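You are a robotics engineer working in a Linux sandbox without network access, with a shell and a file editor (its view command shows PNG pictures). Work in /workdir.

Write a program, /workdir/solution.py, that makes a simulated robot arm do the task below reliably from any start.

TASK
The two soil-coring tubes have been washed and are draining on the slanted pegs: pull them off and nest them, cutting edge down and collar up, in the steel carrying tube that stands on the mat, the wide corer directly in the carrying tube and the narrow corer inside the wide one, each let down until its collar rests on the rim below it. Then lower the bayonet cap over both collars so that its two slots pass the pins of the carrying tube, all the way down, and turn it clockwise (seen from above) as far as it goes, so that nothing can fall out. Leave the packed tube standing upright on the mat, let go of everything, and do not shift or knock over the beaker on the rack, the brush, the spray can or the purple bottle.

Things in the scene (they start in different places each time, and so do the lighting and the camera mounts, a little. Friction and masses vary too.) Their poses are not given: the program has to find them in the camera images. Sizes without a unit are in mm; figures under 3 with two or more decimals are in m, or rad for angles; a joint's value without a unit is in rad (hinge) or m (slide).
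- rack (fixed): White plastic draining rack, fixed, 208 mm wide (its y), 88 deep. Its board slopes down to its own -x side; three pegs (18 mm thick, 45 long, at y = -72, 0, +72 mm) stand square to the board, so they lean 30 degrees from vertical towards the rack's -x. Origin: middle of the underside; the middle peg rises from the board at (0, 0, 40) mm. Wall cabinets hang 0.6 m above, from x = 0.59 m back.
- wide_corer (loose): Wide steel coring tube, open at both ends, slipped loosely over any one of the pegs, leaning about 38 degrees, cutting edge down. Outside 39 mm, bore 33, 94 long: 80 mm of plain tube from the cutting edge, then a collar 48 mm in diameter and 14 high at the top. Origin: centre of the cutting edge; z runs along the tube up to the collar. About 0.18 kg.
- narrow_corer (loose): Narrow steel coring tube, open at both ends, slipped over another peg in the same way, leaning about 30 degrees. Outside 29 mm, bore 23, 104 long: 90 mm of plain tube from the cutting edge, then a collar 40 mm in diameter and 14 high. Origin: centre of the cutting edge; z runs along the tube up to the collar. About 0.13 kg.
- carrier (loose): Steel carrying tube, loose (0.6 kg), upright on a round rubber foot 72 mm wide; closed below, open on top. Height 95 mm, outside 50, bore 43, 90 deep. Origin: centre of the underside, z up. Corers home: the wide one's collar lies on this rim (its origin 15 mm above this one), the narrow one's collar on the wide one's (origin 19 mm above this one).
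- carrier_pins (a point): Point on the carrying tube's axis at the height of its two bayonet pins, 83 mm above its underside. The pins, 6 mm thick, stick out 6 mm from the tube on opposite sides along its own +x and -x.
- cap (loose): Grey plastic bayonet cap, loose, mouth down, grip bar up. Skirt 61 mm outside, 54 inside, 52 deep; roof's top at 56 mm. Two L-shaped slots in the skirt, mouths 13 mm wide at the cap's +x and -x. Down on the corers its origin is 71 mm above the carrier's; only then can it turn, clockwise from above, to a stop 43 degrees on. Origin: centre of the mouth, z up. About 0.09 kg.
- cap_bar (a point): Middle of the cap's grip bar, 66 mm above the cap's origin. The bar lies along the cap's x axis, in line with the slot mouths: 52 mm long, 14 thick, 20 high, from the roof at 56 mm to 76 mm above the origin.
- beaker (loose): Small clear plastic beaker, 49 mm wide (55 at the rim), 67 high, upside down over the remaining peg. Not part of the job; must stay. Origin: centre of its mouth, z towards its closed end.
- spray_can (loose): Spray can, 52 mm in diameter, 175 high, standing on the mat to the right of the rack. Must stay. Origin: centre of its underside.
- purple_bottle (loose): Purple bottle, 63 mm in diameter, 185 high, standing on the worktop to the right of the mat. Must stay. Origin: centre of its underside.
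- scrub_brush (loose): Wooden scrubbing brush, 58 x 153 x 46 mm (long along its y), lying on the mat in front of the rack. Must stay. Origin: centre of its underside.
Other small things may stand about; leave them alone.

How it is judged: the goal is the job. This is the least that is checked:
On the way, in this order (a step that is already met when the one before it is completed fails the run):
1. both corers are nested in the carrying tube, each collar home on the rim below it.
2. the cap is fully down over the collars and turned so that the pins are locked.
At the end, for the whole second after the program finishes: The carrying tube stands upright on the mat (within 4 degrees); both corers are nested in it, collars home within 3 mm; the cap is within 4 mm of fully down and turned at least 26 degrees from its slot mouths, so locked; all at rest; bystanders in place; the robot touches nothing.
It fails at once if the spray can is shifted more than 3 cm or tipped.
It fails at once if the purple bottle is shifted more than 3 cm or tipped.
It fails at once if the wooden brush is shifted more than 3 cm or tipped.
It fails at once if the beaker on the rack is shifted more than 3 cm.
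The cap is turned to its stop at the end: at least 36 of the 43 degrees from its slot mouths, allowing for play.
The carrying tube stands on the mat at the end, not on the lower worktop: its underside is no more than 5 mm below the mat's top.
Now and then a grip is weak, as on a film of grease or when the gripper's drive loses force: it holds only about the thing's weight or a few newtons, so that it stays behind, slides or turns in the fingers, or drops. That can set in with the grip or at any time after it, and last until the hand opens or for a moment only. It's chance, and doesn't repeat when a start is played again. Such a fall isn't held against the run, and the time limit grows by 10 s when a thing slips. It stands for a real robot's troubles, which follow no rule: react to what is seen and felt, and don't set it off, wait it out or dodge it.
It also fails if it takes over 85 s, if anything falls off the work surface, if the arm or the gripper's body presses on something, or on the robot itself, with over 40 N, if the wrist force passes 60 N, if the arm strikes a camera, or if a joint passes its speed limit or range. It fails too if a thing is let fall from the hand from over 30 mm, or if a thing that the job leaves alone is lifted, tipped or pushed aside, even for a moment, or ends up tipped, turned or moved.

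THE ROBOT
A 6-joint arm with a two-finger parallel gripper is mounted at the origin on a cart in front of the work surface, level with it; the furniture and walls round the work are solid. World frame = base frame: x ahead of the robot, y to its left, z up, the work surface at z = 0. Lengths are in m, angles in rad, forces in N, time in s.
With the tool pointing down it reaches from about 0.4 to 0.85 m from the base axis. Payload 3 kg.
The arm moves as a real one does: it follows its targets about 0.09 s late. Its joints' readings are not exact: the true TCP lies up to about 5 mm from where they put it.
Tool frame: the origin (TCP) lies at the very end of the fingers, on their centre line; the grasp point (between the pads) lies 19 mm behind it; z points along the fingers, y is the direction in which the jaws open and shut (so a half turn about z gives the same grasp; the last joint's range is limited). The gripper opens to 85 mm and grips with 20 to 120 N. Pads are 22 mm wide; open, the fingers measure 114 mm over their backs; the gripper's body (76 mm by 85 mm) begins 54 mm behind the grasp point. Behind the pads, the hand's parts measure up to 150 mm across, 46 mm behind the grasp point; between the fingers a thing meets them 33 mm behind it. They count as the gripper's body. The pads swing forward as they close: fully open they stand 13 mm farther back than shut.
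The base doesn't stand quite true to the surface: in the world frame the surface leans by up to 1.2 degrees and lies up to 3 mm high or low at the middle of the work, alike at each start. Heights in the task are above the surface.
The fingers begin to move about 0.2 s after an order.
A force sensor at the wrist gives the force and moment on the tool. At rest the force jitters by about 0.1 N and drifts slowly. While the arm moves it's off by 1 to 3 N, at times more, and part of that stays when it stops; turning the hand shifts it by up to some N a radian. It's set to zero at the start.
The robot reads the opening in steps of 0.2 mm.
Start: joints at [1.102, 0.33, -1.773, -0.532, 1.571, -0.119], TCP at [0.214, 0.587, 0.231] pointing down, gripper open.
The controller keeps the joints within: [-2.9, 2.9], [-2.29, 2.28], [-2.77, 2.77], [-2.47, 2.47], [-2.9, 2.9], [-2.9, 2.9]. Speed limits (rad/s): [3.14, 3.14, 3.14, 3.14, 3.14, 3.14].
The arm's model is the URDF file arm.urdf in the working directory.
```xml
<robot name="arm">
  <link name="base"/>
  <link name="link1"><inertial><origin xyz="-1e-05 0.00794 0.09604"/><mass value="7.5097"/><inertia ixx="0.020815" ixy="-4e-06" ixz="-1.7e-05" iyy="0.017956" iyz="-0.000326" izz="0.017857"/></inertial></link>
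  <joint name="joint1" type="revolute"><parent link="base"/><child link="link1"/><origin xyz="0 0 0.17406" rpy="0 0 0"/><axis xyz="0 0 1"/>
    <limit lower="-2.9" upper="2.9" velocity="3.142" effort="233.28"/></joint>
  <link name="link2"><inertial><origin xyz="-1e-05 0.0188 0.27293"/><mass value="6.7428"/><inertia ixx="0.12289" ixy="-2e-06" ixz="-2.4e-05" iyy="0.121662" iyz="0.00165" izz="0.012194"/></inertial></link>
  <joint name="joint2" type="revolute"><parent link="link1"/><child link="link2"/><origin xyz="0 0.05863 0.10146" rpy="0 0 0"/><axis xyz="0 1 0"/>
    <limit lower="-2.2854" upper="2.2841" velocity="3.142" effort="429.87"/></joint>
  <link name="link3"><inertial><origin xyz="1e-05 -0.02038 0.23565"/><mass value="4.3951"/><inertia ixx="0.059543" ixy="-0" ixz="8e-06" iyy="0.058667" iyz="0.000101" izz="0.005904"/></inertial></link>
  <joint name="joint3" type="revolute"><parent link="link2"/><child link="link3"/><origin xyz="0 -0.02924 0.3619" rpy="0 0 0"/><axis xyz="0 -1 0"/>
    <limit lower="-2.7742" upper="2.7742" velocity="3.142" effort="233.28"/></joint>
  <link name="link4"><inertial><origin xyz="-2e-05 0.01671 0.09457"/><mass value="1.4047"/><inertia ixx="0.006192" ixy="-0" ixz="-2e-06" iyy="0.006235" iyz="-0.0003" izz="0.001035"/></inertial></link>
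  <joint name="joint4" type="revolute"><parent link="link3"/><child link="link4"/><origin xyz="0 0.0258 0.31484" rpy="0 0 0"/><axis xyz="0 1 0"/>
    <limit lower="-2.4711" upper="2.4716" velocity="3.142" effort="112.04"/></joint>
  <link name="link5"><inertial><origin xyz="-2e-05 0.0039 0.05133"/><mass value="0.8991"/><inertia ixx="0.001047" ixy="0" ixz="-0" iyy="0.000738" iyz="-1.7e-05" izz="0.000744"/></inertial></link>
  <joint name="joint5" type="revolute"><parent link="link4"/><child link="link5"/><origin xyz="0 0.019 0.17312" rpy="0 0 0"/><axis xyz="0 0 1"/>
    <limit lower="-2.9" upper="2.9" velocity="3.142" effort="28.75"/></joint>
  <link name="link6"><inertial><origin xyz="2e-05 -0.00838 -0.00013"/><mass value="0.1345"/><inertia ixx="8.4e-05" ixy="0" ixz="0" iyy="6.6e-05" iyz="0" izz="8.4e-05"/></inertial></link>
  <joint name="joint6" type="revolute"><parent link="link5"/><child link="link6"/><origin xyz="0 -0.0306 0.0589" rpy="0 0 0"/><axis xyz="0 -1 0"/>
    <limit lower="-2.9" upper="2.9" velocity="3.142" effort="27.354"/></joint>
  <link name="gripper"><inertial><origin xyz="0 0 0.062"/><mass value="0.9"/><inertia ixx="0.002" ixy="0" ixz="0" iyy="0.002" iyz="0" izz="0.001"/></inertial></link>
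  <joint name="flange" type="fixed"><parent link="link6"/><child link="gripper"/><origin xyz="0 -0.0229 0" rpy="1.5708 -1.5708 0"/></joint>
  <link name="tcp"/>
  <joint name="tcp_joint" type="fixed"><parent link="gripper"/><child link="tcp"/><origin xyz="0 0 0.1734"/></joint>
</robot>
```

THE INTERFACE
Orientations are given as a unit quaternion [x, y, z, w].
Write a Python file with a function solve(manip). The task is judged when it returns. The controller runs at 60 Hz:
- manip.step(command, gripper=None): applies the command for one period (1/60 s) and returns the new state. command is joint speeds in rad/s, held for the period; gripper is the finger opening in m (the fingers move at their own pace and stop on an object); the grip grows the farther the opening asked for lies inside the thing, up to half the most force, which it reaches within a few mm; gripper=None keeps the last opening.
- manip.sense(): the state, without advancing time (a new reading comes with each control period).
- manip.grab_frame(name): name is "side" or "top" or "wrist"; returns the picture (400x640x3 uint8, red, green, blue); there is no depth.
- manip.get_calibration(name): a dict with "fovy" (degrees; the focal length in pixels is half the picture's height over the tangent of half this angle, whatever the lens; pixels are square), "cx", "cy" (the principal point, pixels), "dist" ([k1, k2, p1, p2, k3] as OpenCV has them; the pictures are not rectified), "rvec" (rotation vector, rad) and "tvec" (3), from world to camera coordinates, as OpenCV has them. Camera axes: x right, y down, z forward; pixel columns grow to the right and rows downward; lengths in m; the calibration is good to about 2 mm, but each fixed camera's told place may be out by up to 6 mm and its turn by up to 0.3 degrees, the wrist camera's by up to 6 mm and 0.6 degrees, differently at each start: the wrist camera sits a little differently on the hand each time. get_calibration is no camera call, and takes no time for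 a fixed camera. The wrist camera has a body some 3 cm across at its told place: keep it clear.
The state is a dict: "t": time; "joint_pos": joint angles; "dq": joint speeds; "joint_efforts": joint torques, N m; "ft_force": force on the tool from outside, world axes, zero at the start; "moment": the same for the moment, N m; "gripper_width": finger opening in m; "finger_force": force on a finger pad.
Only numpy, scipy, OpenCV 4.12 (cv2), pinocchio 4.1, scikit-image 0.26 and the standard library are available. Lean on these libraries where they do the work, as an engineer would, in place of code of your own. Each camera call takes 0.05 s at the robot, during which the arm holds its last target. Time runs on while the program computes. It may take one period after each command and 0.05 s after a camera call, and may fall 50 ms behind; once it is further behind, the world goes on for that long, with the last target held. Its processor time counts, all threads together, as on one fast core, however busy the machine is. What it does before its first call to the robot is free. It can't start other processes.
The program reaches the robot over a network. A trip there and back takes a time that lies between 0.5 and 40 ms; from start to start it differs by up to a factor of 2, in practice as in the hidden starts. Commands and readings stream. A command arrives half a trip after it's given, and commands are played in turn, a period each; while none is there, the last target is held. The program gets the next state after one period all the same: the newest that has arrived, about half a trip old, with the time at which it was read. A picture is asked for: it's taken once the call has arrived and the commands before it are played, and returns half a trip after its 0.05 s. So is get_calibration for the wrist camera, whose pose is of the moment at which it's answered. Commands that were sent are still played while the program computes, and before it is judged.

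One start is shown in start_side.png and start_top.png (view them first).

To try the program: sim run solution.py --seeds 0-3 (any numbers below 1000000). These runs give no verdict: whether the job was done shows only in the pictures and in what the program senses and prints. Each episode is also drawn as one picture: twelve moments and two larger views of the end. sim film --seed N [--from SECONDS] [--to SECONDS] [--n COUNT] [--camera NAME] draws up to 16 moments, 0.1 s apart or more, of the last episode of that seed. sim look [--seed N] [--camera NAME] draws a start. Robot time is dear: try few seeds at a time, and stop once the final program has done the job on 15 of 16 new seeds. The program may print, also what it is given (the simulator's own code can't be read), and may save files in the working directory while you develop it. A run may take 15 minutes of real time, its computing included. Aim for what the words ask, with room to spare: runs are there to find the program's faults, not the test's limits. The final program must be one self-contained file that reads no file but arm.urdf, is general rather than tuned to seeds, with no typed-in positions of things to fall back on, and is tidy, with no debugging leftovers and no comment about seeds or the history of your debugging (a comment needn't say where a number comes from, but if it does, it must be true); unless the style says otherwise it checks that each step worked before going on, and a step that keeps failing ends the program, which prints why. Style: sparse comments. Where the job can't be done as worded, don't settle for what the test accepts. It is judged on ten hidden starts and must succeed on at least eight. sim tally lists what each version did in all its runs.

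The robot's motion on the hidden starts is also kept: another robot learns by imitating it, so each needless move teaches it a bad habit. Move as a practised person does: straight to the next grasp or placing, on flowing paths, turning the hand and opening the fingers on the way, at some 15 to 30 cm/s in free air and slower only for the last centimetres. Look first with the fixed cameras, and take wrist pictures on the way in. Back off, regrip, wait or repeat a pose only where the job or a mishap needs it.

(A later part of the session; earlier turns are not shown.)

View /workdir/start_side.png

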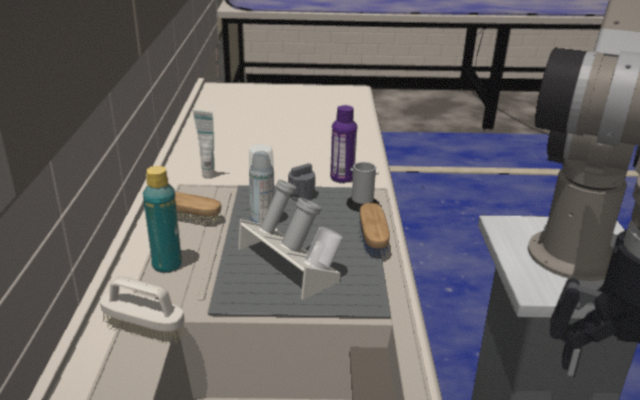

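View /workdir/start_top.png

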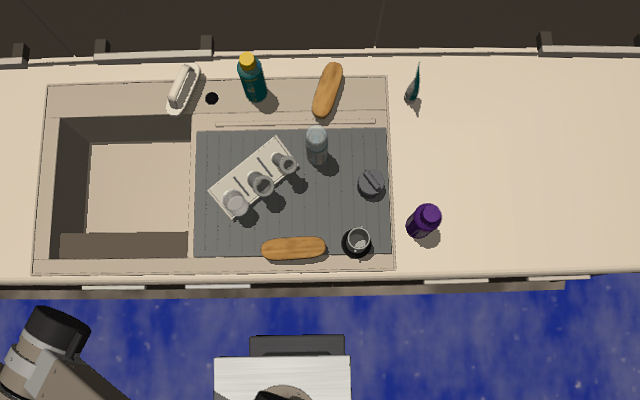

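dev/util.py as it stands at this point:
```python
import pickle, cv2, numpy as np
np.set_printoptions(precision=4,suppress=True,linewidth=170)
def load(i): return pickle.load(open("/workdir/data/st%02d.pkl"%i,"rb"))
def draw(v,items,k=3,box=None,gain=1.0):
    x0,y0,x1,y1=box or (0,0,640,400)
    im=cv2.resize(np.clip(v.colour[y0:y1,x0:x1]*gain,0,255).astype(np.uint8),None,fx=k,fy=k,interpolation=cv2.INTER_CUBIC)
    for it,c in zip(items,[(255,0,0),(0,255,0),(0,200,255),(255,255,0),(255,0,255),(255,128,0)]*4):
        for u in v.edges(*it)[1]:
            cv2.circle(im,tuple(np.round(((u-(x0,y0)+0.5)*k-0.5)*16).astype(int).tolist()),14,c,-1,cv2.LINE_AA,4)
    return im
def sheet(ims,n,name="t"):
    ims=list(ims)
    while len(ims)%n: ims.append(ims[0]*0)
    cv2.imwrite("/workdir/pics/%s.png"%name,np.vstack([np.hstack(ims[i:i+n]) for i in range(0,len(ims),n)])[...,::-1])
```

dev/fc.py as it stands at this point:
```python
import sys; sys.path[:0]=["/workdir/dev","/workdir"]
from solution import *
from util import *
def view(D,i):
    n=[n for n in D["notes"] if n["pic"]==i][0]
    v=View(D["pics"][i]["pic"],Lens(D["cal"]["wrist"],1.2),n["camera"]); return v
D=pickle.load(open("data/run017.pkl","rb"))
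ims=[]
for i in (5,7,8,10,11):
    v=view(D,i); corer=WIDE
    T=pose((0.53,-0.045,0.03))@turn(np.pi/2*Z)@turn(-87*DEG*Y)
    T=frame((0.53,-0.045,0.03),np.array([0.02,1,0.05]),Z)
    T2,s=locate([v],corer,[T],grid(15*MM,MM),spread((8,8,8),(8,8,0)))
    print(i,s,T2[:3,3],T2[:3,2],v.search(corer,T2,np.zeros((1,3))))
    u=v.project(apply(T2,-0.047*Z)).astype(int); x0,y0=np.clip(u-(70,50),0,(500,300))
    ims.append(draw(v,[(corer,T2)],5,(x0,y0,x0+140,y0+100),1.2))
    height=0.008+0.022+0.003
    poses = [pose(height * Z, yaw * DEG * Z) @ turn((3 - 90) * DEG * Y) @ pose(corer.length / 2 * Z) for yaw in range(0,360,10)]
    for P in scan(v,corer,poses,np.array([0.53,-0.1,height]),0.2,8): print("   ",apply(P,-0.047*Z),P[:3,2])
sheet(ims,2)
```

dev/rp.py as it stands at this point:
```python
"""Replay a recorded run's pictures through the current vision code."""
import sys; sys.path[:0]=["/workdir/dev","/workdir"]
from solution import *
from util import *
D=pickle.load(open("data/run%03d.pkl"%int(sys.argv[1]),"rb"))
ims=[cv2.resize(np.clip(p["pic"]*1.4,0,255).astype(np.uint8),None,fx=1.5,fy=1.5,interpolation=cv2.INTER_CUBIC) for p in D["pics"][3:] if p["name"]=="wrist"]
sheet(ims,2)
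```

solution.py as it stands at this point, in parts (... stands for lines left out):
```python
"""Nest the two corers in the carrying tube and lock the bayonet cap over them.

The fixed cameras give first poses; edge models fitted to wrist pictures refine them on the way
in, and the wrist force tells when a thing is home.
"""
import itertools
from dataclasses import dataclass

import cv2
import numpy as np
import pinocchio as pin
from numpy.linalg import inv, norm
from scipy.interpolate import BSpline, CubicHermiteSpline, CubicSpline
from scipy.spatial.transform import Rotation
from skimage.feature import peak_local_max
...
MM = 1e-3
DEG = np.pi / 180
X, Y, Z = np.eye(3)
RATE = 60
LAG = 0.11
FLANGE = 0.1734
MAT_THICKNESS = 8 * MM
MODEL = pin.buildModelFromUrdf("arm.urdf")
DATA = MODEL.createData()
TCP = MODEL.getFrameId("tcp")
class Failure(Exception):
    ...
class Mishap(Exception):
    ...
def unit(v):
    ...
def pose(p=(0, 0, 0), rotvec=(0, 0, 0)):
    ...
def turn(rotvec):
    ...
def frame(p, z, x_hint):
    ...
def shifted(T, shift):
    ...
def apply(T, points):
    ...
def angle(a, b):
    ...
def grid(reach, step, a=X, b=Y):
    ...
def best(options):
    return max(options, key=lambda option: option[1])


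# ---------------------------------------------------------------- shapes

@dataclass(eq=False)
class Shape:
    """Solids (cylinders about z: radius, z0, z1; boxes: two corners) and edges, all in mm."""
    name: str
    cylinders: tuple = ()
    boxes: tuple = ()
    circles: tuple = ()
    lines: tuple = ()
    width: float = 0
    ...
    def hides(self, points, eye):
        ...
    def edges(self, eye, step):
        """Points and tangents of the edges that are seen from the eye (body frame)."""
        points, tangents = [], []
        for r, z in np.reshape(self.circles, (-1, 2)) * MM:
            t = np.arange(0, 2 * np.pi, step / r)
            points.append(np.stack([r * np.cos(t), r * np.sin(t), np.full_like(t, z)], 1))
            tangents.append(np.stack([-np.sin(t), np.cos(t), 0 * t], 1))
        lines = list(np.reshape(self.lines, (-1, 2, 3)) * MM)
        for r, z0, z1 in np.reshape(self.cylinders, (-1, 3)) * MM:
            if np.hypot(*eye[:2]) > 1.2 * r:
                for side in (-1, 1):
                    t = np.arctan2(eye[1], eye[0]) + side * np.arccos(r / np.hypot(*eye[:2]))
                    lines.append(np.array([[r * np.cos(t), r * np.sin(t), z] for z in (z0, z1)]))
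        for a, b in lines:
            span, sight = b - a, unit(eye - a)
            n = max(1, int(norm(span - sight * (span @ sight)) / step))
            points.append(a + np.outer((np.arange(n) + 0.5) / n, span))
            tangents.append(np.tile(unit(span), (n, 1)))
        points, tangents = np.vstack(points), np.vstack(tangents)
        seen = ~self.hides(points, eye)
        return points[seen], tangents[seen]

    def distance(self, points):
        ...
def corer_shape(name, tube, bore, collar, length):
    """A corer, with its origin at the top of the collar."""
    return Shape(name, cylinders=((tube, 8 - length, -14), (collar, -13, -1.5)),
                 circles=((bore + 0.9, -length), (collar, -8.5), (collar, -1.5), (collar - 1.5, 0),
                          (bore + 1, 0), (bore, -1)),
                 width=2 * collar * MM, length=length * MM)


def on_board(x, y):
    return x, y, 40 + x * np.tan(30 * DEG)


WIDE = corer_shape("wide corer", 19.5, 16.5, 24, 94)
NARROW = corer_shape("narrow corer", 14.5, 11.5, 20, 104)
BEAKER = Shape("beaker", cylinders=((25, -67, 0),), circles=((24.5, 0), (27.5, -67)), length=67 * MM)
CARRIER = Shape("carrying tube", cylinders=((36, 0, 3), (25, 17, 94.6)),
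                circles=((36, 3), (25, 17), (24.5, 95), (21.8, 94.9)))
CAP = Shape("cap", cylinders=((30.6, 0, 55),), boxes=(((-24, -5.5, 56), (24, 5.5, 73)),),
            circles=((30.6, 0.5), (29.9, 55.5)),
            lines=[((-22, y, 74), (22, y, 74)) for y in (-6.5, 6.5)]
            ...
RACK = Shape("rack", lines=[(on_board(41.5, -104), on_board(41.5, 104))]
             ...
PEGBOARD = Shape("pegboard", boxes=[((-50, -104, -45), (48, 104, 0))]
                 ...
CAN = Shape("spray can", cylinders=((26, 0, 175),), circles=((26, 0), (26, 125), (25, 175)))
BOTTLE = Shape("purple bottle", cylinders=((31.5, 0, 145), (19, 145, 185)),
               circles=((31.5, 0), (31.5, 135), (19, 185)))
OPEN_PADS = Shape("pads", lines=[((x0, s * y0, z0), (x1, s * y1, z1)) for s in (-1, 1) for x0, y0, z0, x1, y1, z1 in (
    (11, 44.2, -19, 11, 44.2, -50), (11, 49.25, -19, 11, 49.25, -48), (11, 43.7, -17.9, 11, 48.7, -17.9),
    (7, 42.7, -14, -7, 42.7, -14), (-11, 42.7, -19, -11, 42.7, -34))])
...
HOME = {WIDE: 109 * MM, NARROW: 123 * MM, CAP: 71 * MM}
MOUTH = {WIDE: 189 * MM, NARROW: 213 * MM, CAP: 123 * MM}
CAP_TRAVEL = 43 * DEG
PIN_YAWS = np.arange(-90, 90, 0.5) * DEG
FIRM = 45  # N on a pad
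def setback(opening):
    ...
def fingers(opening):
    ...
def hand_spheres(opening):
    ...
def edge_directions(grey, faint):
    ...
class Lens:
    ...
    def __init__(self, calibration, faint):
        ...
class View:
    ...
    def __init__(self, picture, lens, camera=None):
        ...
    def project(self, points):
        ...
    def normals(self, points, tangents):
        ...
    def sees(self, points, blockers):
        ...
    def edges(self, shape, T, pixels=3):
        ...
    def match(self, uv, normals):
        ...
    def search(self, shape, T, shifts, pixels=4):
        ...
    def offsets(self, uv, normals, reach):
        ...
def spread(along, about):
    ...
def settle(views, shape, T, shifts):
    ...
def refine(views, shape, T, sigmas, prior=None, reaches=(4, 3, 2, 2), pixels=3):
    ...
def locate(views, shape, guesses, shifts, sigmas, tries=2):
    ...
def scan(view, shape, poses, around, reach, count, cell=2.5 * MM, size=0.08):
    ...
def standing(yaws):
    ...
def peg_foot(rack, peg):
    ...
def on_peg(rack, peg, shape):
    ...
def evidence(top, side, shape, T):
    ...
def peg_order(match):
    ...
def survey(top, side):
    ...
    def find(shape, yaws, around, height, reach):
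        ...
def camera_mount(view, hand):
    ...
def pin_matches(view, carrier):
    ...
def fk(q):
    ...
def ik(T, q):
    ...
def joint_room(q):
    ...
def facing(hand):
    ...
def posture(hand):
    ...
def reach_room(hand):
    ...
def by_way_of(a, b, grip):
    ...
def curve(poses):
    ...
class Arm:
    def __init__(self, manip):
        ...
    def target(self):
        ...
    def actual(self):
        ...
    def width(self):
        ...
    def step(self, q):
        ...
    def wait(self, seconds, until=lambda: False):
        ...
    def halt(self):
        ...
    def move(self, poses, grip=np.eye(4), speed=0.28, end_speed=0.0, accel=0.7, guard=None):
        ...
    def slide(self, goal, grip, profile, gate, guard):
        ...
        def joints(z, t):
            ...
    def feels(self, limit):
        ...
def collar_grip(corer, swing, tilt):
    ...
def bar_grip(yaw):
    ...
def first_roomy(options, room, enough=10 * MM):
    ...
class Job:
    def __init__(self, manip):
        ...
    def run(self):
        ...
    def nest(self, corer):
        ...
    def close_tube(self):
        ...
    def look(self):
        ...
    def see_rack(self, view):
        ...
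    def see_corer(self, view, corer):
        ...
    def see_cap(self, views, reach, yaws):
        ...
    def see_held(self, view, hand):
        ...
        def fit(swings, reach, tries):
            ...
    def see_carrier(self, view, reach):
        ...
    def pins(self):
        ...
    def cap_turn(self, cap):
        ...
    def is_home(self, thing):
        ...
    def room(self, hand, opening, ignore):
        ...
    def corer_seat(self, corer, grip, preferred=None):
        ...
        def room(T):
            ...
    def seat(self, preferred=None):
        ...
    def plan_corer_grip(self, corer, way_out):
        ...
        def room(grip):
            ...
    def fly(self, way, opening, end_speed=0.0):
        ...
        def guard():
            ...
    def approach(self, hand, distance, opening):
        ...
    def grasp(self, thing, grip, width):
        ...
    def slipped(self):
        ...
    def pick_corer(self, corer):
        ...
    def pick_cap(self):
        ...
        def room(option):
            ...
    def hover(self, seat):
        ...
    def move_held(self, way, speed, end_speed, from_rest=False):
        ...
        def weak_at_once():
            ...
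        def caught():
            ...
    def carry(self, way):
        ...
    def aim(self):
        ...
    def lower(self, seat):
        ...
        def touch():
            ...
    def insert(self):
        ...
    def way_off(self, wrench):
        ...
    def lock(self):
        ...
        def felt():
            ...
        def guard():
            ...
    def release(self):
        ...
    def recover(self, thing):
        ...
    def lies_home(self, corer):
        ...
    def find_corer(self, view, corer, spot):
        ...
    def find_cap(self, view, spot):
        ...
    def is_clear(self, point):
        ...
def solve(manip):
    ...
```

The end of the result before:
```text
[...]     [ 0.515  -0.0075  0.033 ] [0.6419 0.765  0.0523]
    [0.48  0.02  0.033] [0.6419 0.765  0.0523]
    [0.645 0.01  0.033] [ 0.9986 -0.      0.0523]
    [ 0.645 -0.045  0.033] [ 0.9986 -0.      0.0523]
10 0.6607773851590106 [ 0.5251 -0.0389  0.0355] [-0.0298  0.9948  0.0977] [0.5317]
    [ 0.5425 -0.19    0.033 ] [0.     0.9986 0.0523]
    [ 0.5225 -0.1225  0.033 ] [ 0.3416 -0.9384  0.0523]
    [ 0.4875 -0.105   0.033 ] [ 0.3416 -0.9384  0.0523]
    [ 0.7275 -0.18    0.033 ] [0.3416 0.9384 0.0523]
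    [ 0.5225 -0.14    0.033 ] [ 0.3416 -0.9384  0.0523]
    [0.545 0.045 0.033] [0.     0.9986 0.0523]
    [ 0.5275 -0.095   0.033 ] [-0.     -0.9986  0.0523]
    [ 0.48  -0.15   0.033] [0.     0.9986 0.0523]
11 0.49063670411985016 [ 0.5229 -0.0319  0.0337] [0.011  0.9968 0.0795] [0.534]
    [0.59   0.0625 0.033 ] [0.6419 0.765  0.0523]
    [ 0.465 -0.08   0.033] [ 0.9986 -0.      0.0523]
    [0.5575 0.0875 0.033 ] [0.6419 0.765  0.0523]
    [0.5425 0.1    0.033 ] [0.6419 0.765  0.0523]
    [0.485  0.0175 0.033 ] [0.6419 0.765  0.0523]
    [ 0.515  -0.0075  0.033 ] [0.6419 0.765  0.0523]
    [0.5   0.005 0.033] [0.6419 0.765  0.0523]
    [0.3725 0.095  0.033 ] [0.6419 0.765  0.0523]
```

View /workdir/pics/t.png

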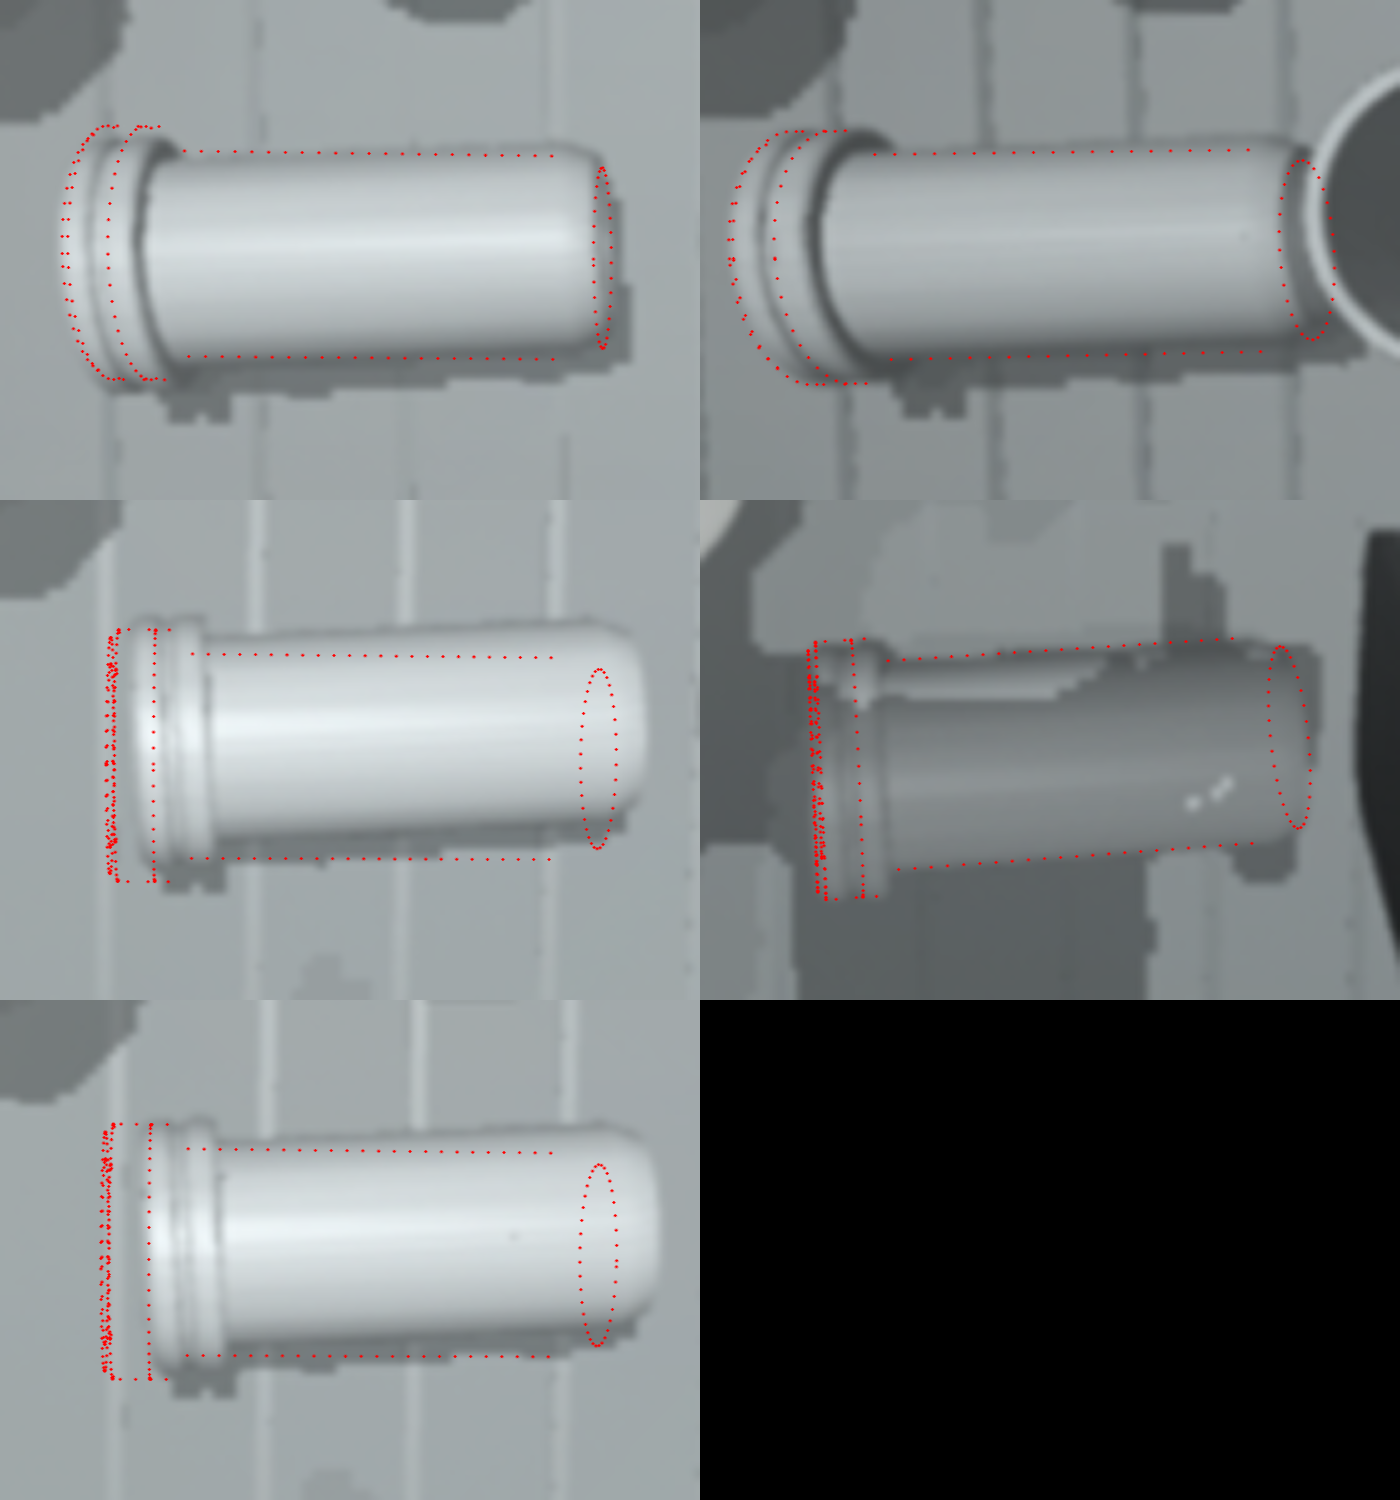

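```bash
cd /workdir && cp solution.py dev/v_before_flank.py && python - <<'E'
s=open("solution.py").read()
s=s.replace('''    """Solids (cylinders about z: radius, z0, z1; boxes: two corners) and edges, all in mm."""''','''    """Solids (cylinders about z: radius, z0, z1; boxes: two corners) and edges, in mm.

    Seen from the side, the near arcs of the rings take the place of the circles.
    """''')
s=s.replace('''    circles: tuple = ()
    lines''','''    circles: tuple = ()
    rings: tuple = ()
    lines''')
s=s.replace('''        for r, z in np.reshape(self.circles, (-1, 2)) * MM:
            t = np.arange(0, 2 * np.pi, step / r)
''','''        bearing = np.arctan2(eye[1], eye[0])
        side_on = self.rings and abs(unit(eye)[2]) < 0.45
        for r, z in np.reshape(self.rings if side_on else self.circles, (-1, 2)) * MM:
            t = bearing + np.arcsin(np.arange(-0.9, 0.9, 1.5 * step / r)) if side_on else np.arange(0, 2 * np.pi, step / r)
''')
s=s.replace("t = np.arctan2(eye[1], eye[0]) + side *","t = bearing + side *")
s=s.replace('''                          (bore + 1, 0), (bore, -1)),
''','''                          (bore + 1, 0), (bore, -1)),
                 rings=((bore + 1, -length), (collar, -13.5), (collar, -7), (collar - 0.5, -0.5)),
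''')
open("solution.py","w").write(s)
E
cat > dev/fc.py <<'E'
import sys,time; sys.path[:0]=["/workdir/dev","/workdir"]
from solution import *
from util import *
def view(D,i):
    n=[n for n in D["notes"] if n["pic"]==i][0]
    v=View(D["pics"][i]["pic"],Lens(D["cal"]["wrist"],1.2),n["camera"]); return v
D=pickle.load(open("data/run017.pkl","rb"))
ims=[]
for i in (5,7,8,10,11):
    v=view(D,i); corer=WIDE
    height=0.008+0.022
    poses = [pose(height * Z, yaw * DEG * Z) @ turn((3 - 90) * DEG * Y) @ pose(corer.length / 2 * Z) for yaw in range(0,360,10)]
    r=[]
    for P in scan(v,corer,poses,np.array([0.53,-0.1,height]),0.2,8):
        T,s=locate([v],corer,[P,P @ pose(-corer.length * Z, np.pi * X)],grid(6*MM,1.5*MM),spread((8,8,8),(8,8,0)))
        r.append((T,s))
        print("   ",apply(P,-0.047*Z),P[:3,2],round(s,2),v.search(corer,T,np.zeros((1,3))),apply(T,-0.047*Z),T[:3,2])
    T2,s=best(r)
    print(i,s)
    u=v.project(apply(T2,-0.047*Z)).astype(int); x0,y0=np.clip(u-(70,50),0,(500,300))
    ims.append(draw(v,[(corer,T2)],5,(x0,y0,x0+140,y0+100),1.2))
sheet(ims,2)
E
python dev/fc.py
```

View /workdir/pics/t.png

```text
    [ 0.5225 -0.0875  0.03  ] [0.     0.9986 0.0523] 0.76 [0.697] [ 0.5256 -0.0863  0.0289] [0.0102 0.9999 0.0128]
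    [0.3975 0.095  0.03  ] [-0.9986  0.      0.0523] 0.51 [0.2444] [0.4006 0.0985 0.0307] [-0.9996 -0.0011  0.0266]
    [ 0.395  -0.0675  0.03  ] [0.     0.9986 0.0523] 0.36 [0.3889] [ 0.3954 -0.0742  0.0314] [-0.0076 -0.998  -0.0633]
    [ 0.39   -0.2475  0.03  ] [-0.9986  0.      0.0523] 0.46 [0.4117] [ 0.3955 -0.2471  0.0329] [-0.9993 -0.0218  0.0304]
    [ 0.5225 -0.1225  0.03  ] [ 0.1734 -0.9835  0.0523] 0.37 [0.3857] [ 0.5257 -0.1223  0.0292] [ 0.1868 -0.9804  0.0627]
    [ 0.4075 -0.1925  0.03  ] [0.9384 0.3416 0.0523] 0.43 [0.3569] [ 0.4138 -0.1926  0.0348] [0.9342 0.3556 0.0285]
    [ 0.39   -0.1725  0.03  ] [-0.9835 -0.1734  0.0523] 0.39 [0.3537] [ 0.3966 -0.1707  0.0315] [-0.9779 -0.2076  0.0261]
    [ 0.5775 -0.065   0.03  ] [-0.9835 -0.1734  0.0523] 0.43 [0.4175] [ 0.5744 -0.065   0.0294] [-0.9863 -0.1529  0.0626]
5 0.7640449438202247
    [ 0.525  -0.1075  0.03  ] [ 0.1734 -0.9835  0.0523] 0.36 [0.4782] [ 0.5241 -0.108   0.0294] [ 0.1567 -0.9853  0.0681]
    [ 0.3925 -0.1475  0.03  ] [-0.9986  0.      0.0523] 0.46 [0.5588] [ 0.3982 -0.1477  0.0334] [-0.9994 -0.0053  0.0355]
    [ 0.5225 -0.085   0.03  ] [0.     0.9986 0.0523] 0.59 [0.5656] [ 0.5252 -0.0812  0.0237] [-0.0227  0.9944  0.1033]
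    [ 0.395  -0.1925  0.03  ] [-0.9986  0.      0.0523] 0.4 [0.4549] [ 0.3982 -0.1961  0.0351] [-0.9995 -0.0027  0.0302]
    [ 0.4675 -0.0775  0.03  ] [ 0.9986 -0.      0.0523] 0.5 [0.4204] [ 0.4641 -0.0747  0.0276] [-0.9999  0.0141 -0.0036]
    [ 0.465 -0.095  0.03 ] [ 0.9986 -0.      0.0523] 0.44 [0.4035] [ 0.4642 -0.0969  0.0339] [-0.9964  0.052  -0.0667]
    [ 0.465  -0.0075  0.03  ] [-0.9986  0.      0.0523] 0.38 [0.3549] [ 0.4622 -0.0111  0.0293] [-0.9947 -0.0427  0.0933]
    [ 0.3625 -0.1825  0.03  ] [-0.     -0.9986  0.0523] 0.43 [0.3399] [ 0.3656 -0.1777  0.0278] [ 0.014  -0.999   0.0426]
7 0.5902777777777778
    [ 0.405 -0.185  0.03 ] [0.9384 0.3416 0.0523] 0.41 [0.296] [ 0.399  -0.1849  0.0299] [-0.932  -0.3531 -0.0821]
    [ 0.52 -0.1   0.03] [-0.     -0.9986  0.0523] 0.5 [0.5797] [ 0.5245 -0.1008  0.0249] [-0.0062 -0.9963  0.0852]
    [ 0.52  -0.085  0.03 ] [0.     0.9986 0.0523] 0.7 [0.6954] [ 0.5192 -0.0874  0.0236] [-0.0529  0.9967  0.0622]
    [ 0.39 -0.13  0.03] [-0.9986  0.      0.0523] 0.45 [0.4366] [ 0.3954 -0.1296  0.0273] [-0.9969 -0.0058  0.0784]
    [0.58   0.0575 0.03  ] [-0.4993 -0.8648  0.0523] 0.34 [0.3368] [0.5805 0.0547 0.034 ] [ 0.503   0.8577 -0.1063]
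    [0.55   0.0775 0.03  ] [-0.6419 -0.765   0.0523] 0.4 [0.3781] [0.5448 0.0733 0.027 ] [-0.6307 -0.7755  0.0289]
    [ 0.645  -0.0525  0.03  ] [ 0.9986 -0.      0.0523] 0.54 [0.5442] [ 0.6469 -0.0535  0.0308] [ 0.9993 -0.0047  0.0381]
    [0.6375 0.0575 0.03  ] [ 0.765  -0.6419  0.0523] 0.62 [0.4957] [0.641  0.0523 0.0316] [ 0.7653 -0.6418  0.0482]
8 0.6956521739130435
    [ 0.7175 -0.215   0.03  ] [-0.     -0.9986  0.0523] 0.44 [0.4168] [ 0.7152 -0.2096  0.0293] [-0.0199 -0.9948  0.1003]
    [ 0.5275 -0.0975  0.03  ] [-0.     -0.9986  0.0523] 0.42 [0.3993] [ 0.5327 -0.0945  0.0419] [-0.0144  0.9911 -0.1325]
    [0.64   0.0475 0.03  ] [ 0.765  -0.6419  0.0523] 0.48 [0.4405] [0.6367 0.0497 0.0287] [ 0.7765 -0.6296  0.0276]
    [ 0.675 -0.1    0.03 ] [0.     0.9986 0.0523] 0.52 [0.3966] [ 0.6774 -0.0985  0.0348] [0.0135 0.9999 0.0081]
    [ 0.555  -0.1025  0.03  ] [-0.1734 -0.9835  0.0523] 0.36 [0.3113] [ 0.5572 -0.0962  0.0258] [0.2155 0.9764 0.0156]
    [0.5025 0.0775 0.03  ] [ 0.9835 -0.1734  0.0523] 0.46 [0.3741] [0.5059 0.0737 0.034 ] [ 0.9823 -0.1848 -0.0294]
    [0.6025 0.0075 0.03  ] [-0.765  -0.6419  0.0523] 0.34 [0.3187] [0.6015 0.0032 0.0386] [ 0.7361  0.663  -0.1359]
    [0.5725 0.0675 0.03  ] [-0.6419 -0.765   0.0523] 0.49 [0.3446] [0.5716 0.0617 0.0314] [-0.6312 -0.7756  0.0035]
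10 0.5204081632653061
    [ 0.405 -0.185  0.03 ] [0.9384 0.3416 0.0523] 0.59 [0.5014] [ 0.4022 -0.1894  0.0198] [0.9213 0.3819 0.074 ]
    [ 0.5225 -0.1     0.03  ] [-0.     -0.9986  0.0523] 0.57 [0.3142] [ 0.5244 -0.0969  0.0286] [-0.0402  0.9976 -0.056 ]
    [ 0.5225 -0.085   0.03  ] [0.     0.9986 0.0523] 0.64 [0.6704] [ 0.5202 -0.0878  0.0275] [-0.0467  0.9989 -0.0045]
    [ 0.39 -0.13  0.03] [-0.9986  0.      0.0523] 0.4 [0.4297] [ 0.3962 -0.1283  0.028 ] [-0.9966 -0.0291  0.0775]
    [0.5825 0.055  0.03  ] [-0.6419 -0.765   0.0523] 0.49 [0.5022] [0.5769 0.0473 0.0323] [-0.5975 -0.8013  0.0285]
    [0.5525 0.0775 0.03  ] [-0.6419 -0.765   0.0523] 0.38 [0.4339] [0.5459 0.0717 0.0288] [-0.606  -0.7934  0.0571]
    [ 0.6475 -0.0525  0.03  ] [ 0.9986 -0.      0.0523] 0.67 [0.5094] [ 0.6487 -0.0542  0.0362] [ 0.9999  0.0046 -0.016 ]
    [0.335  0.0825 0.03  ] [ 0.8648 -0.4993  0.0523] 0.49 [0.5512] [0.3437 0.0754 0.0342] [-0.8734  0.4729 -0.1162]
11 0.6666666666666666
```

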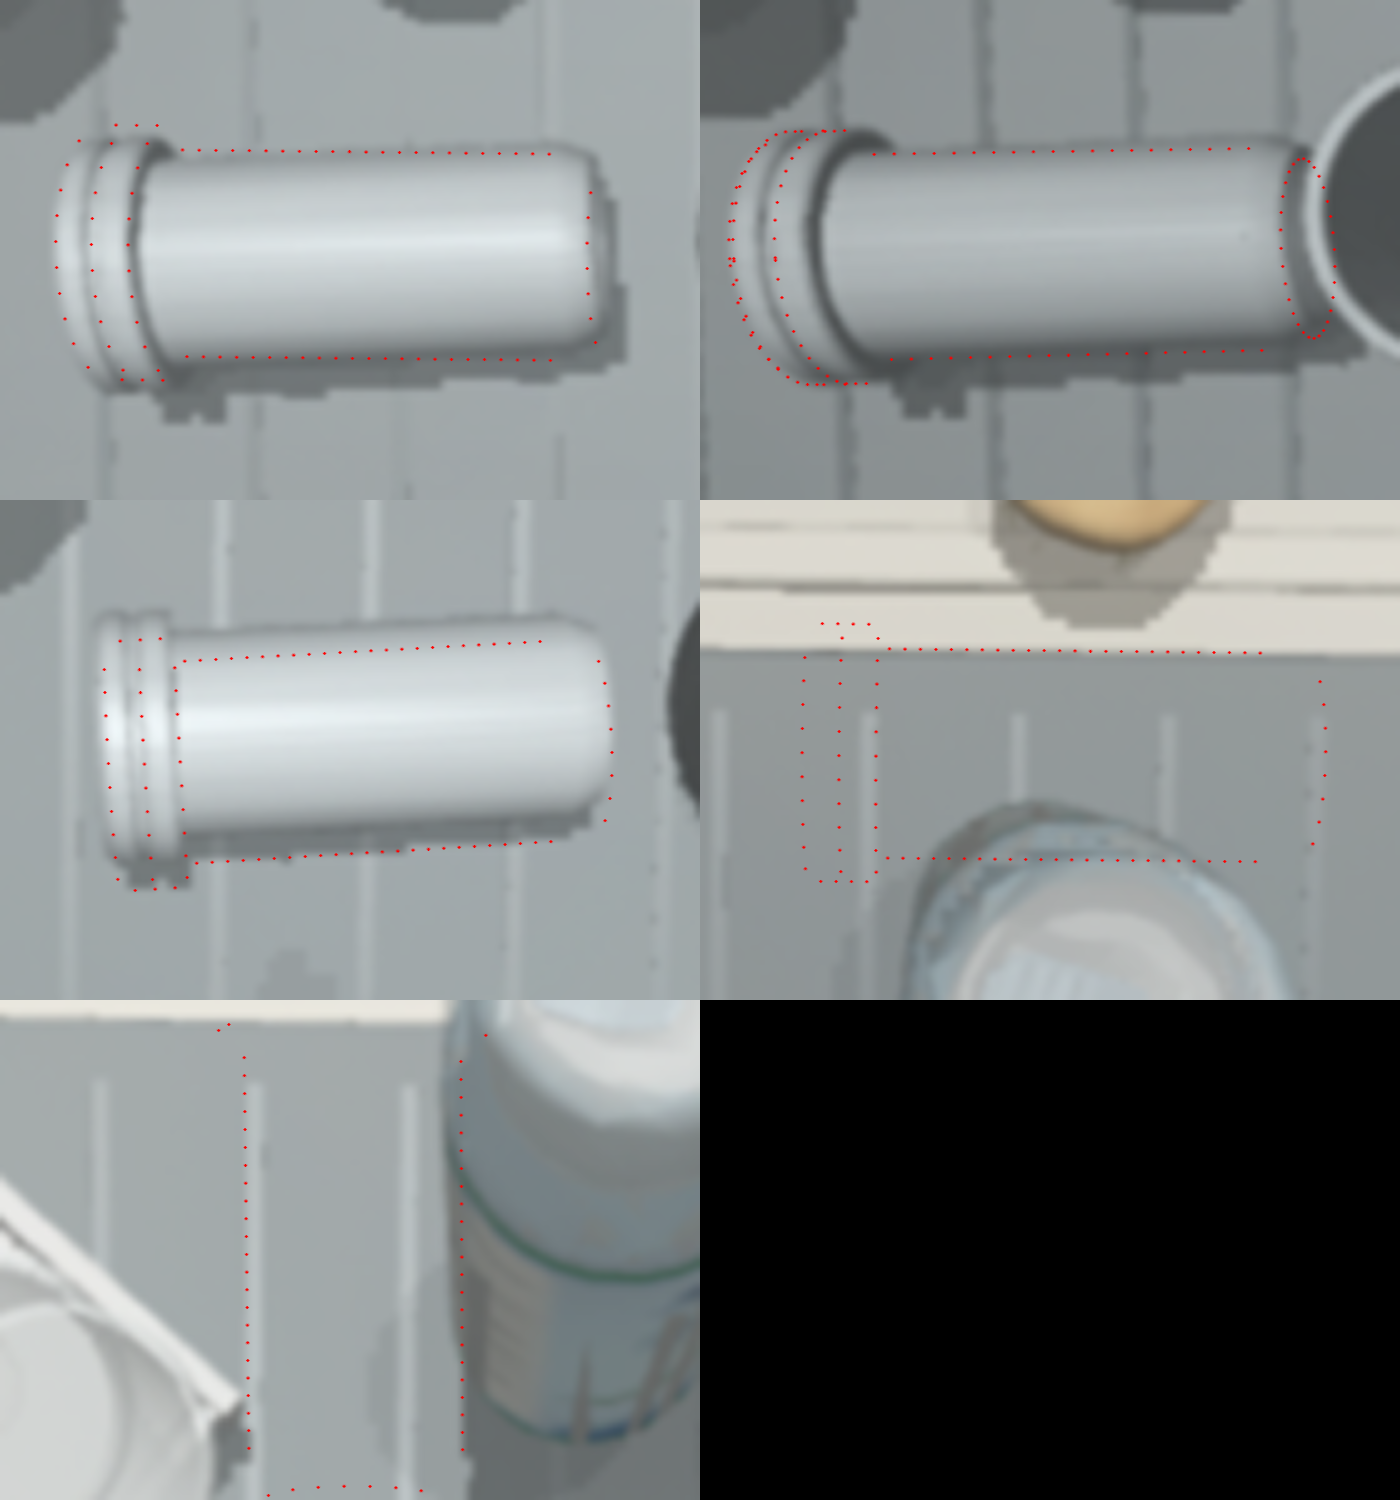

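```bash
cd /workdir && python - <<'E'
s=open("solution.py").read()
s=s.replace("abs(unit(eye)[2]) < 0.45","unit(eye)[2] < 0.45")
s=s.replace("from dataclasses import dataclass","from dataclasses import dataclass, replace")
s=s.replace('''def on_board(x, y):''','''def shaded(corer):
    """The corer with lines along its tube, across which its shading runs as an edge would."""
    r, z0, z1 = corer.cylinders[0]
    return replace(corer, lines=[[(r * np.cos(t), r * np.sin(t), z) for z in (z0, z1)] for t in np.arange(0, 360, 30) * DEG])


def on_board(x, y):''')
open("solution.py","w").write(s)
E
cat > dev/fc.py <<'E'
import sys,time; sys.path[:0]=["/workdir/dev","/workdir"]
from solution import *
from util import *
def view(D,i):
    n=[n for n in D["notes"] if n["pic"]==i][0]
    v=View(D["pics"][i]["pic"],Lens(D["cal"]["wrist"],1.2),n["camera"]); return v
ims=[]
for run,corer,ii in ((17,WIDE,(5,7,8,10,11)),(16,NARROW,(6,7))):
  D=pickle.load(open("data/run%03d.pkl"%run,"rb"))
  for i in ii:
    v=view(D,i); sh=shaded(corer)
    height=0.008+corer.width/2-0.002
    poses = [pose(height * Z, yaw * DEG * Z) @ turn((3 - 90) * DEG * Y) @ pose(corer.length / 2 * Z) for yaw in range(0,360,10)]
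    r=[]
    for P in scan(v,sh,poses,np.array([0.53,-0.1,height]),0.2,6):
        G=[P,P @ pose(-corer.length * Z, np.pi * X)]
        G=[G@turn(a*DEG*X) for G in G for a in (-4,0,4)]
        T,m=best([settle([v],sh,g,grid(15*MM,1.5*MM)) for g in G])
        T,s=refine([v],corer,T,spread((8,8,8),(8,8,0)))
        m2=v.search(sh,T,np.zeros((1,3)))[0]
        r.append((T,s+m2))
        print("   ",apply(P,-0.047*Z),P[:3,2],np.round([m,s,m2],2),apply(T,-0.047*Z),T[:3,2])
    T2,s=best(r)
    print(i,s)
    u=v.project(apply(T2,-0.047*Z)).astype(int); x0,y0=np.clip(u-(70,50),0,(500,300))
    ims.append(draw(v,[(corer,T2)],4,(x0,y0,x0+140,y0+100),1.2))
sheet(ims,3)
E
python dev/fc.py
```

View /workdir/pics/t.png

```text
    [ 0.5225 -0.0875  0.03  ] [0.     0.9986 0.0523] [0.77 0.83 0.82] [ 0.5265 -0.0839  0.0242] [-0.05    0.9948  0.0883]
    [ 0.3625 -0.08    0.03  ] [-0.     -0.9986  0.0523] [0.56 0.45 0.52] [ 0.3623 -0.0655  0.0275] [0.0237 0.9996 0.0158]
    [ 0.4  -0.08  0.03] [-0.1734 -0.9835  0.0523] [0.46 0.61 0.44] [ 0.3984 -0.0651  0.0303] [ 0.0836  0.9963 -0.0217]
    [0.4    0.0225 0.03  ] [ 0.765  -0.6419  0.0523] [0.42 0.48 0.32] [0.4007 0.0229 0.0316] [-0.724   0.6835 -0.0934]
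    [ 0.36  -0.225  0.03 ] [-0.     -0.9986  0.0523] [0.37 0.3  0.36] [ 0.3614 -0.2215  0.0249] [ 0.1099 -0.9892  0.0972]
    [ 0.36   -0.1775  0.03  ] [0.     0.9986 0.0523] [0.35 0.39 0.31] [ 0.3608 -0.1914  0.0278] [0.0398 0.9977 0.0555]
5 1.6557839
    [ 0.5225 -0.0875  0.03  ] [0.     0.9986 0.0523] [0.78 0.85 0.8 ] [ 0.5274 -0.0798  0.0208] [-0.0516  0.9926  0.1097]
    [ 0.3625 -0.1725  0.03  ] [0.     0.9986 0.0523] [0.47 0.4  0.39] [ 0.3635 -0.1784  0.0316] [-0.0082 -0.9999 -0.0093]
    [ 0.3975 -0.025   0.03  ] [0.     0.9986 0.0523] [0.52 0.76 0.48] [ 0.4032 -0.0233  0.0326] [0.0813 0.9963 0.0282]
    [ 0.4  -0.06  0.03] [-0.1734  0.9835  0.0523] [0.41 0.29 0.38] [ 0.3978 -0.0572  0.0308] [-0.0813  0.9902  0.1133]
    [ 0.3675 -0.0225  0.03  ] [-0.1734  0.9835  0.0523] [0.52 0.44 0.5 ] [ 0.3674 -0.0176  0.0297] [-0.078   0.9953  0.0579]
    [ 0.48  -0.295  0.03 ] [-0.9835 -0.1734  0.0523] [0.37 0.35 0.39] [ 0.4661 -0.2879  0.0312] [-0.9957 -0.0791  0.0474]
7 1.6515412
    [ 0.52   -0.0975  0.03  ] [-0.     -0.9986  0.0523] [0.8  0.76 0.8 ] [ 0.5194 -0.0887  0.0248] [-0.0653  0.9953 -0.0712]
    [ 0.4    -0.1875  0.03  ] [0.9384 0.3416 0.0523] [0.41 0.35 0.41] [ 0.3892 -0.1952  0.0123] [-0.9329 -0.3356  0.1306]
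    [ 0.3625 -0.07    0.03  ] [-0.     -0.9986  0.0523] [0.49 0.37 0.51] [ 0.3767 -0.0738  0.0277] [-0.0709 -0.9941  0.0826]
    [0.3725 0.0575 0.03  ] [0.1734 0.9835 0.0523] [0.46 0.4  0.45] [0.3711 0.0488 0.032 ] [0.0655 0.9966 0.0491]
    [ 0.645  -0.0525  0.03  ] [ 0.9986 -0.      0.0523] [0.54 0.45 0.43] [ 0.629  -0.0529  0.0297] [0.9958 0.0797 0.0459]
    [ 0.3625 -0.085   0.03  ] [-0.     -0.9986  0.0523] [0.5  0.37 0.51] [ 0.3767 -0.0738  0.0277] [-0.0709 -0.9941  0.0826]
8 1.5566864
    [ 0.5275 -0.0975  0.03  ] [-0.     -0.9986  0.0523] [0.68 0.76 0.69] [ 0.5258 -0.0867  0.0292] [-0.0776  0.9967 -0.0235]
    [ 0.7175 -0.215   0.03  ] [-0.     -0.9986  0.0523] [0.42 0.4  0.47] [ 0.725  -0.2229  0.0116] [-0.0705 -0.9499  0.3046]
    [ 0.72  -0.045  0.03 ] [-0.     -0.9986  0.0523] [0.4  0.41 0.38] [ 0.7279 -0.0436  0.029 ] [-0.0243 -0.9957  0.0896]
    [ 0.7175 -0.18    0.03  ] [-0.     -0.9986  0.0523] [0.38 0.32 0.43] [ 0.7276 -0.172   0.033 ] [ 0.0703  0.9942 -0.0814]
    [0.7225 0.1    0.03  ] [-0.     -0.9986  0.0523] [0.38 0.3  0.35] [0.7281 0.1084 0.02  ] [ 0.0068  0.9998 -0.0179]
    [ 0.57  -0.245  0.03 ] [-0.9986  0.      0.0523] [0.31 0.37 0.32] [ 0.5735 -0.2427  0.0316] [-0.9988  0.0263  0.0403]
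10 1.4570508
    [ 0.5225 -0.0975  0.03  ] [-0.     -0.9986  0.0523] [0.78 0.67 0.77] [ 0.5202 -0.0891  0.0255] [-0.051   0.9952 -0.0834]
    [ 0.4    -0.1875  0.03  ] [0.9384 0.3416 0.0523] [0.43 0.52 0.4 ] [ 0.3947 -0.1926  0.019 ] [-0.928  -0.37    0.0431]
    [ 0.6475 -0.0525  0.03  ] [ 0.9986 -0.      0.0523] [0.56 0.46 0.45] [ 0.6358 -0.0528  0.0282] [0.9964 0.071  0.0467]
    [ 0.4    -0.0675  0.03  ] [-0.     -0.9986  0.0523] [0.46 0.52 0.41] [ 0.3985 -0.0743  0.0328] [-0.052  -0.9956  0.0783]
    [ 0.3625 -0.0575  0.03  ] [0.     0.9986 0.0523] [0.44 0.49 0.41] [ 0.3752 -0.0747  0.0187] [-0.0075 -0.9998  0.0177]
    [ 0.3625 -0.0725  0.03  ] [-0.     -0.9986  0.0523] [0.44 0.4  0.43] [ 0.3658 -0.0809  0.032 ] [ 0.0173 -0.9983  0.0553]
11 1.4406505
    [ 0.4    -0.13    0.0263] [-0.     -0.9986  0.0523] [0.78 0.77 0.74] [ 0.4007 -0.1315  0.0281] [ 0.1029 -0.9933  0.0521]
    [0.5025 0.01   0.0263] [-0.9986  0.      0.0523] [0.54 0.67 0.53] [0.5002 0.0101 0.0228] [-0.9995  0.0127  0.029 ]
    [ 0.4082 -0.235   0.0263] [-0.8648  0.4993  0.0523] [0.44 0.32 0.43] [ 0.4058 -0.2372  0.0188] [-0.841   0.5117  0.1755]
    [ 0.5025 -0.0175  0.0263] [-0.9986  0.      0.0523] [0.52 0.69 0.51] [ 0.5004 -0.0188  0.0227] [-0.9948  0.0154  0.1011]
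    [ 0.3725 -0.015   0.0263] [0.     0.9986 0.0523] [0.41 0.38 0.41] [ 0.3686 -0.0164  0.0273] [-0.0655  0.9974  0.029 ]
    [ 0.5125 -0.0475  0.0263] [-0.9986  0.      0.0523] [0.48 0.41 0.5 ] [ 0.506  -0.0458  0.0235] [-0.9964  0.0652  0.0547]
6 1.5107337
    [ 0.375  -0.0175  0.0263] [0.     0.9986 0.0523] [0.48 0.38 0.38] [ 0.3717 -0.0168  0.0246] [0.0243 0.9993 0.0273]
    [ 0.3725 -0.0775  0.0263] [-0.     -0.9986  0.0523] [0.49 0.42 0.43] [ 0.3708 -0.0789  0.0236] [ 0.0319 -0.9959  0.0842]
    [ 0.5475 -0.0475  0.0263] [-0.9986  0.      0.0523] [0.53 0.65 0.53] [ 0.5417 -0.0488  0.0209] [-0.9951  0.0121  0.0984]
    [ 0.4032 -0.23    0.0263] [-0.8648  0.4993  0.0523] [0.43 0.37 0.41] [ 0.4022 -0.2314  0.0181] [-0.8223  0.5463  0.1597]
    [ 0.545  -0.02    0.0263] [-0.9986  0.      0.0523] [0.54 0.7  0.55] [ 0.5421 -0.0197  0.0198] [-0.9965  0.0099  0.0828]
    [ 0.6375 -0.25    0.0263] [ 0.9986 -0.      0.0523] [0.46 0.81 0.47] [ 0.6455 -0.254   0.0205] [0.9963 0.0301 0.081 ]
7 1.2830412
```

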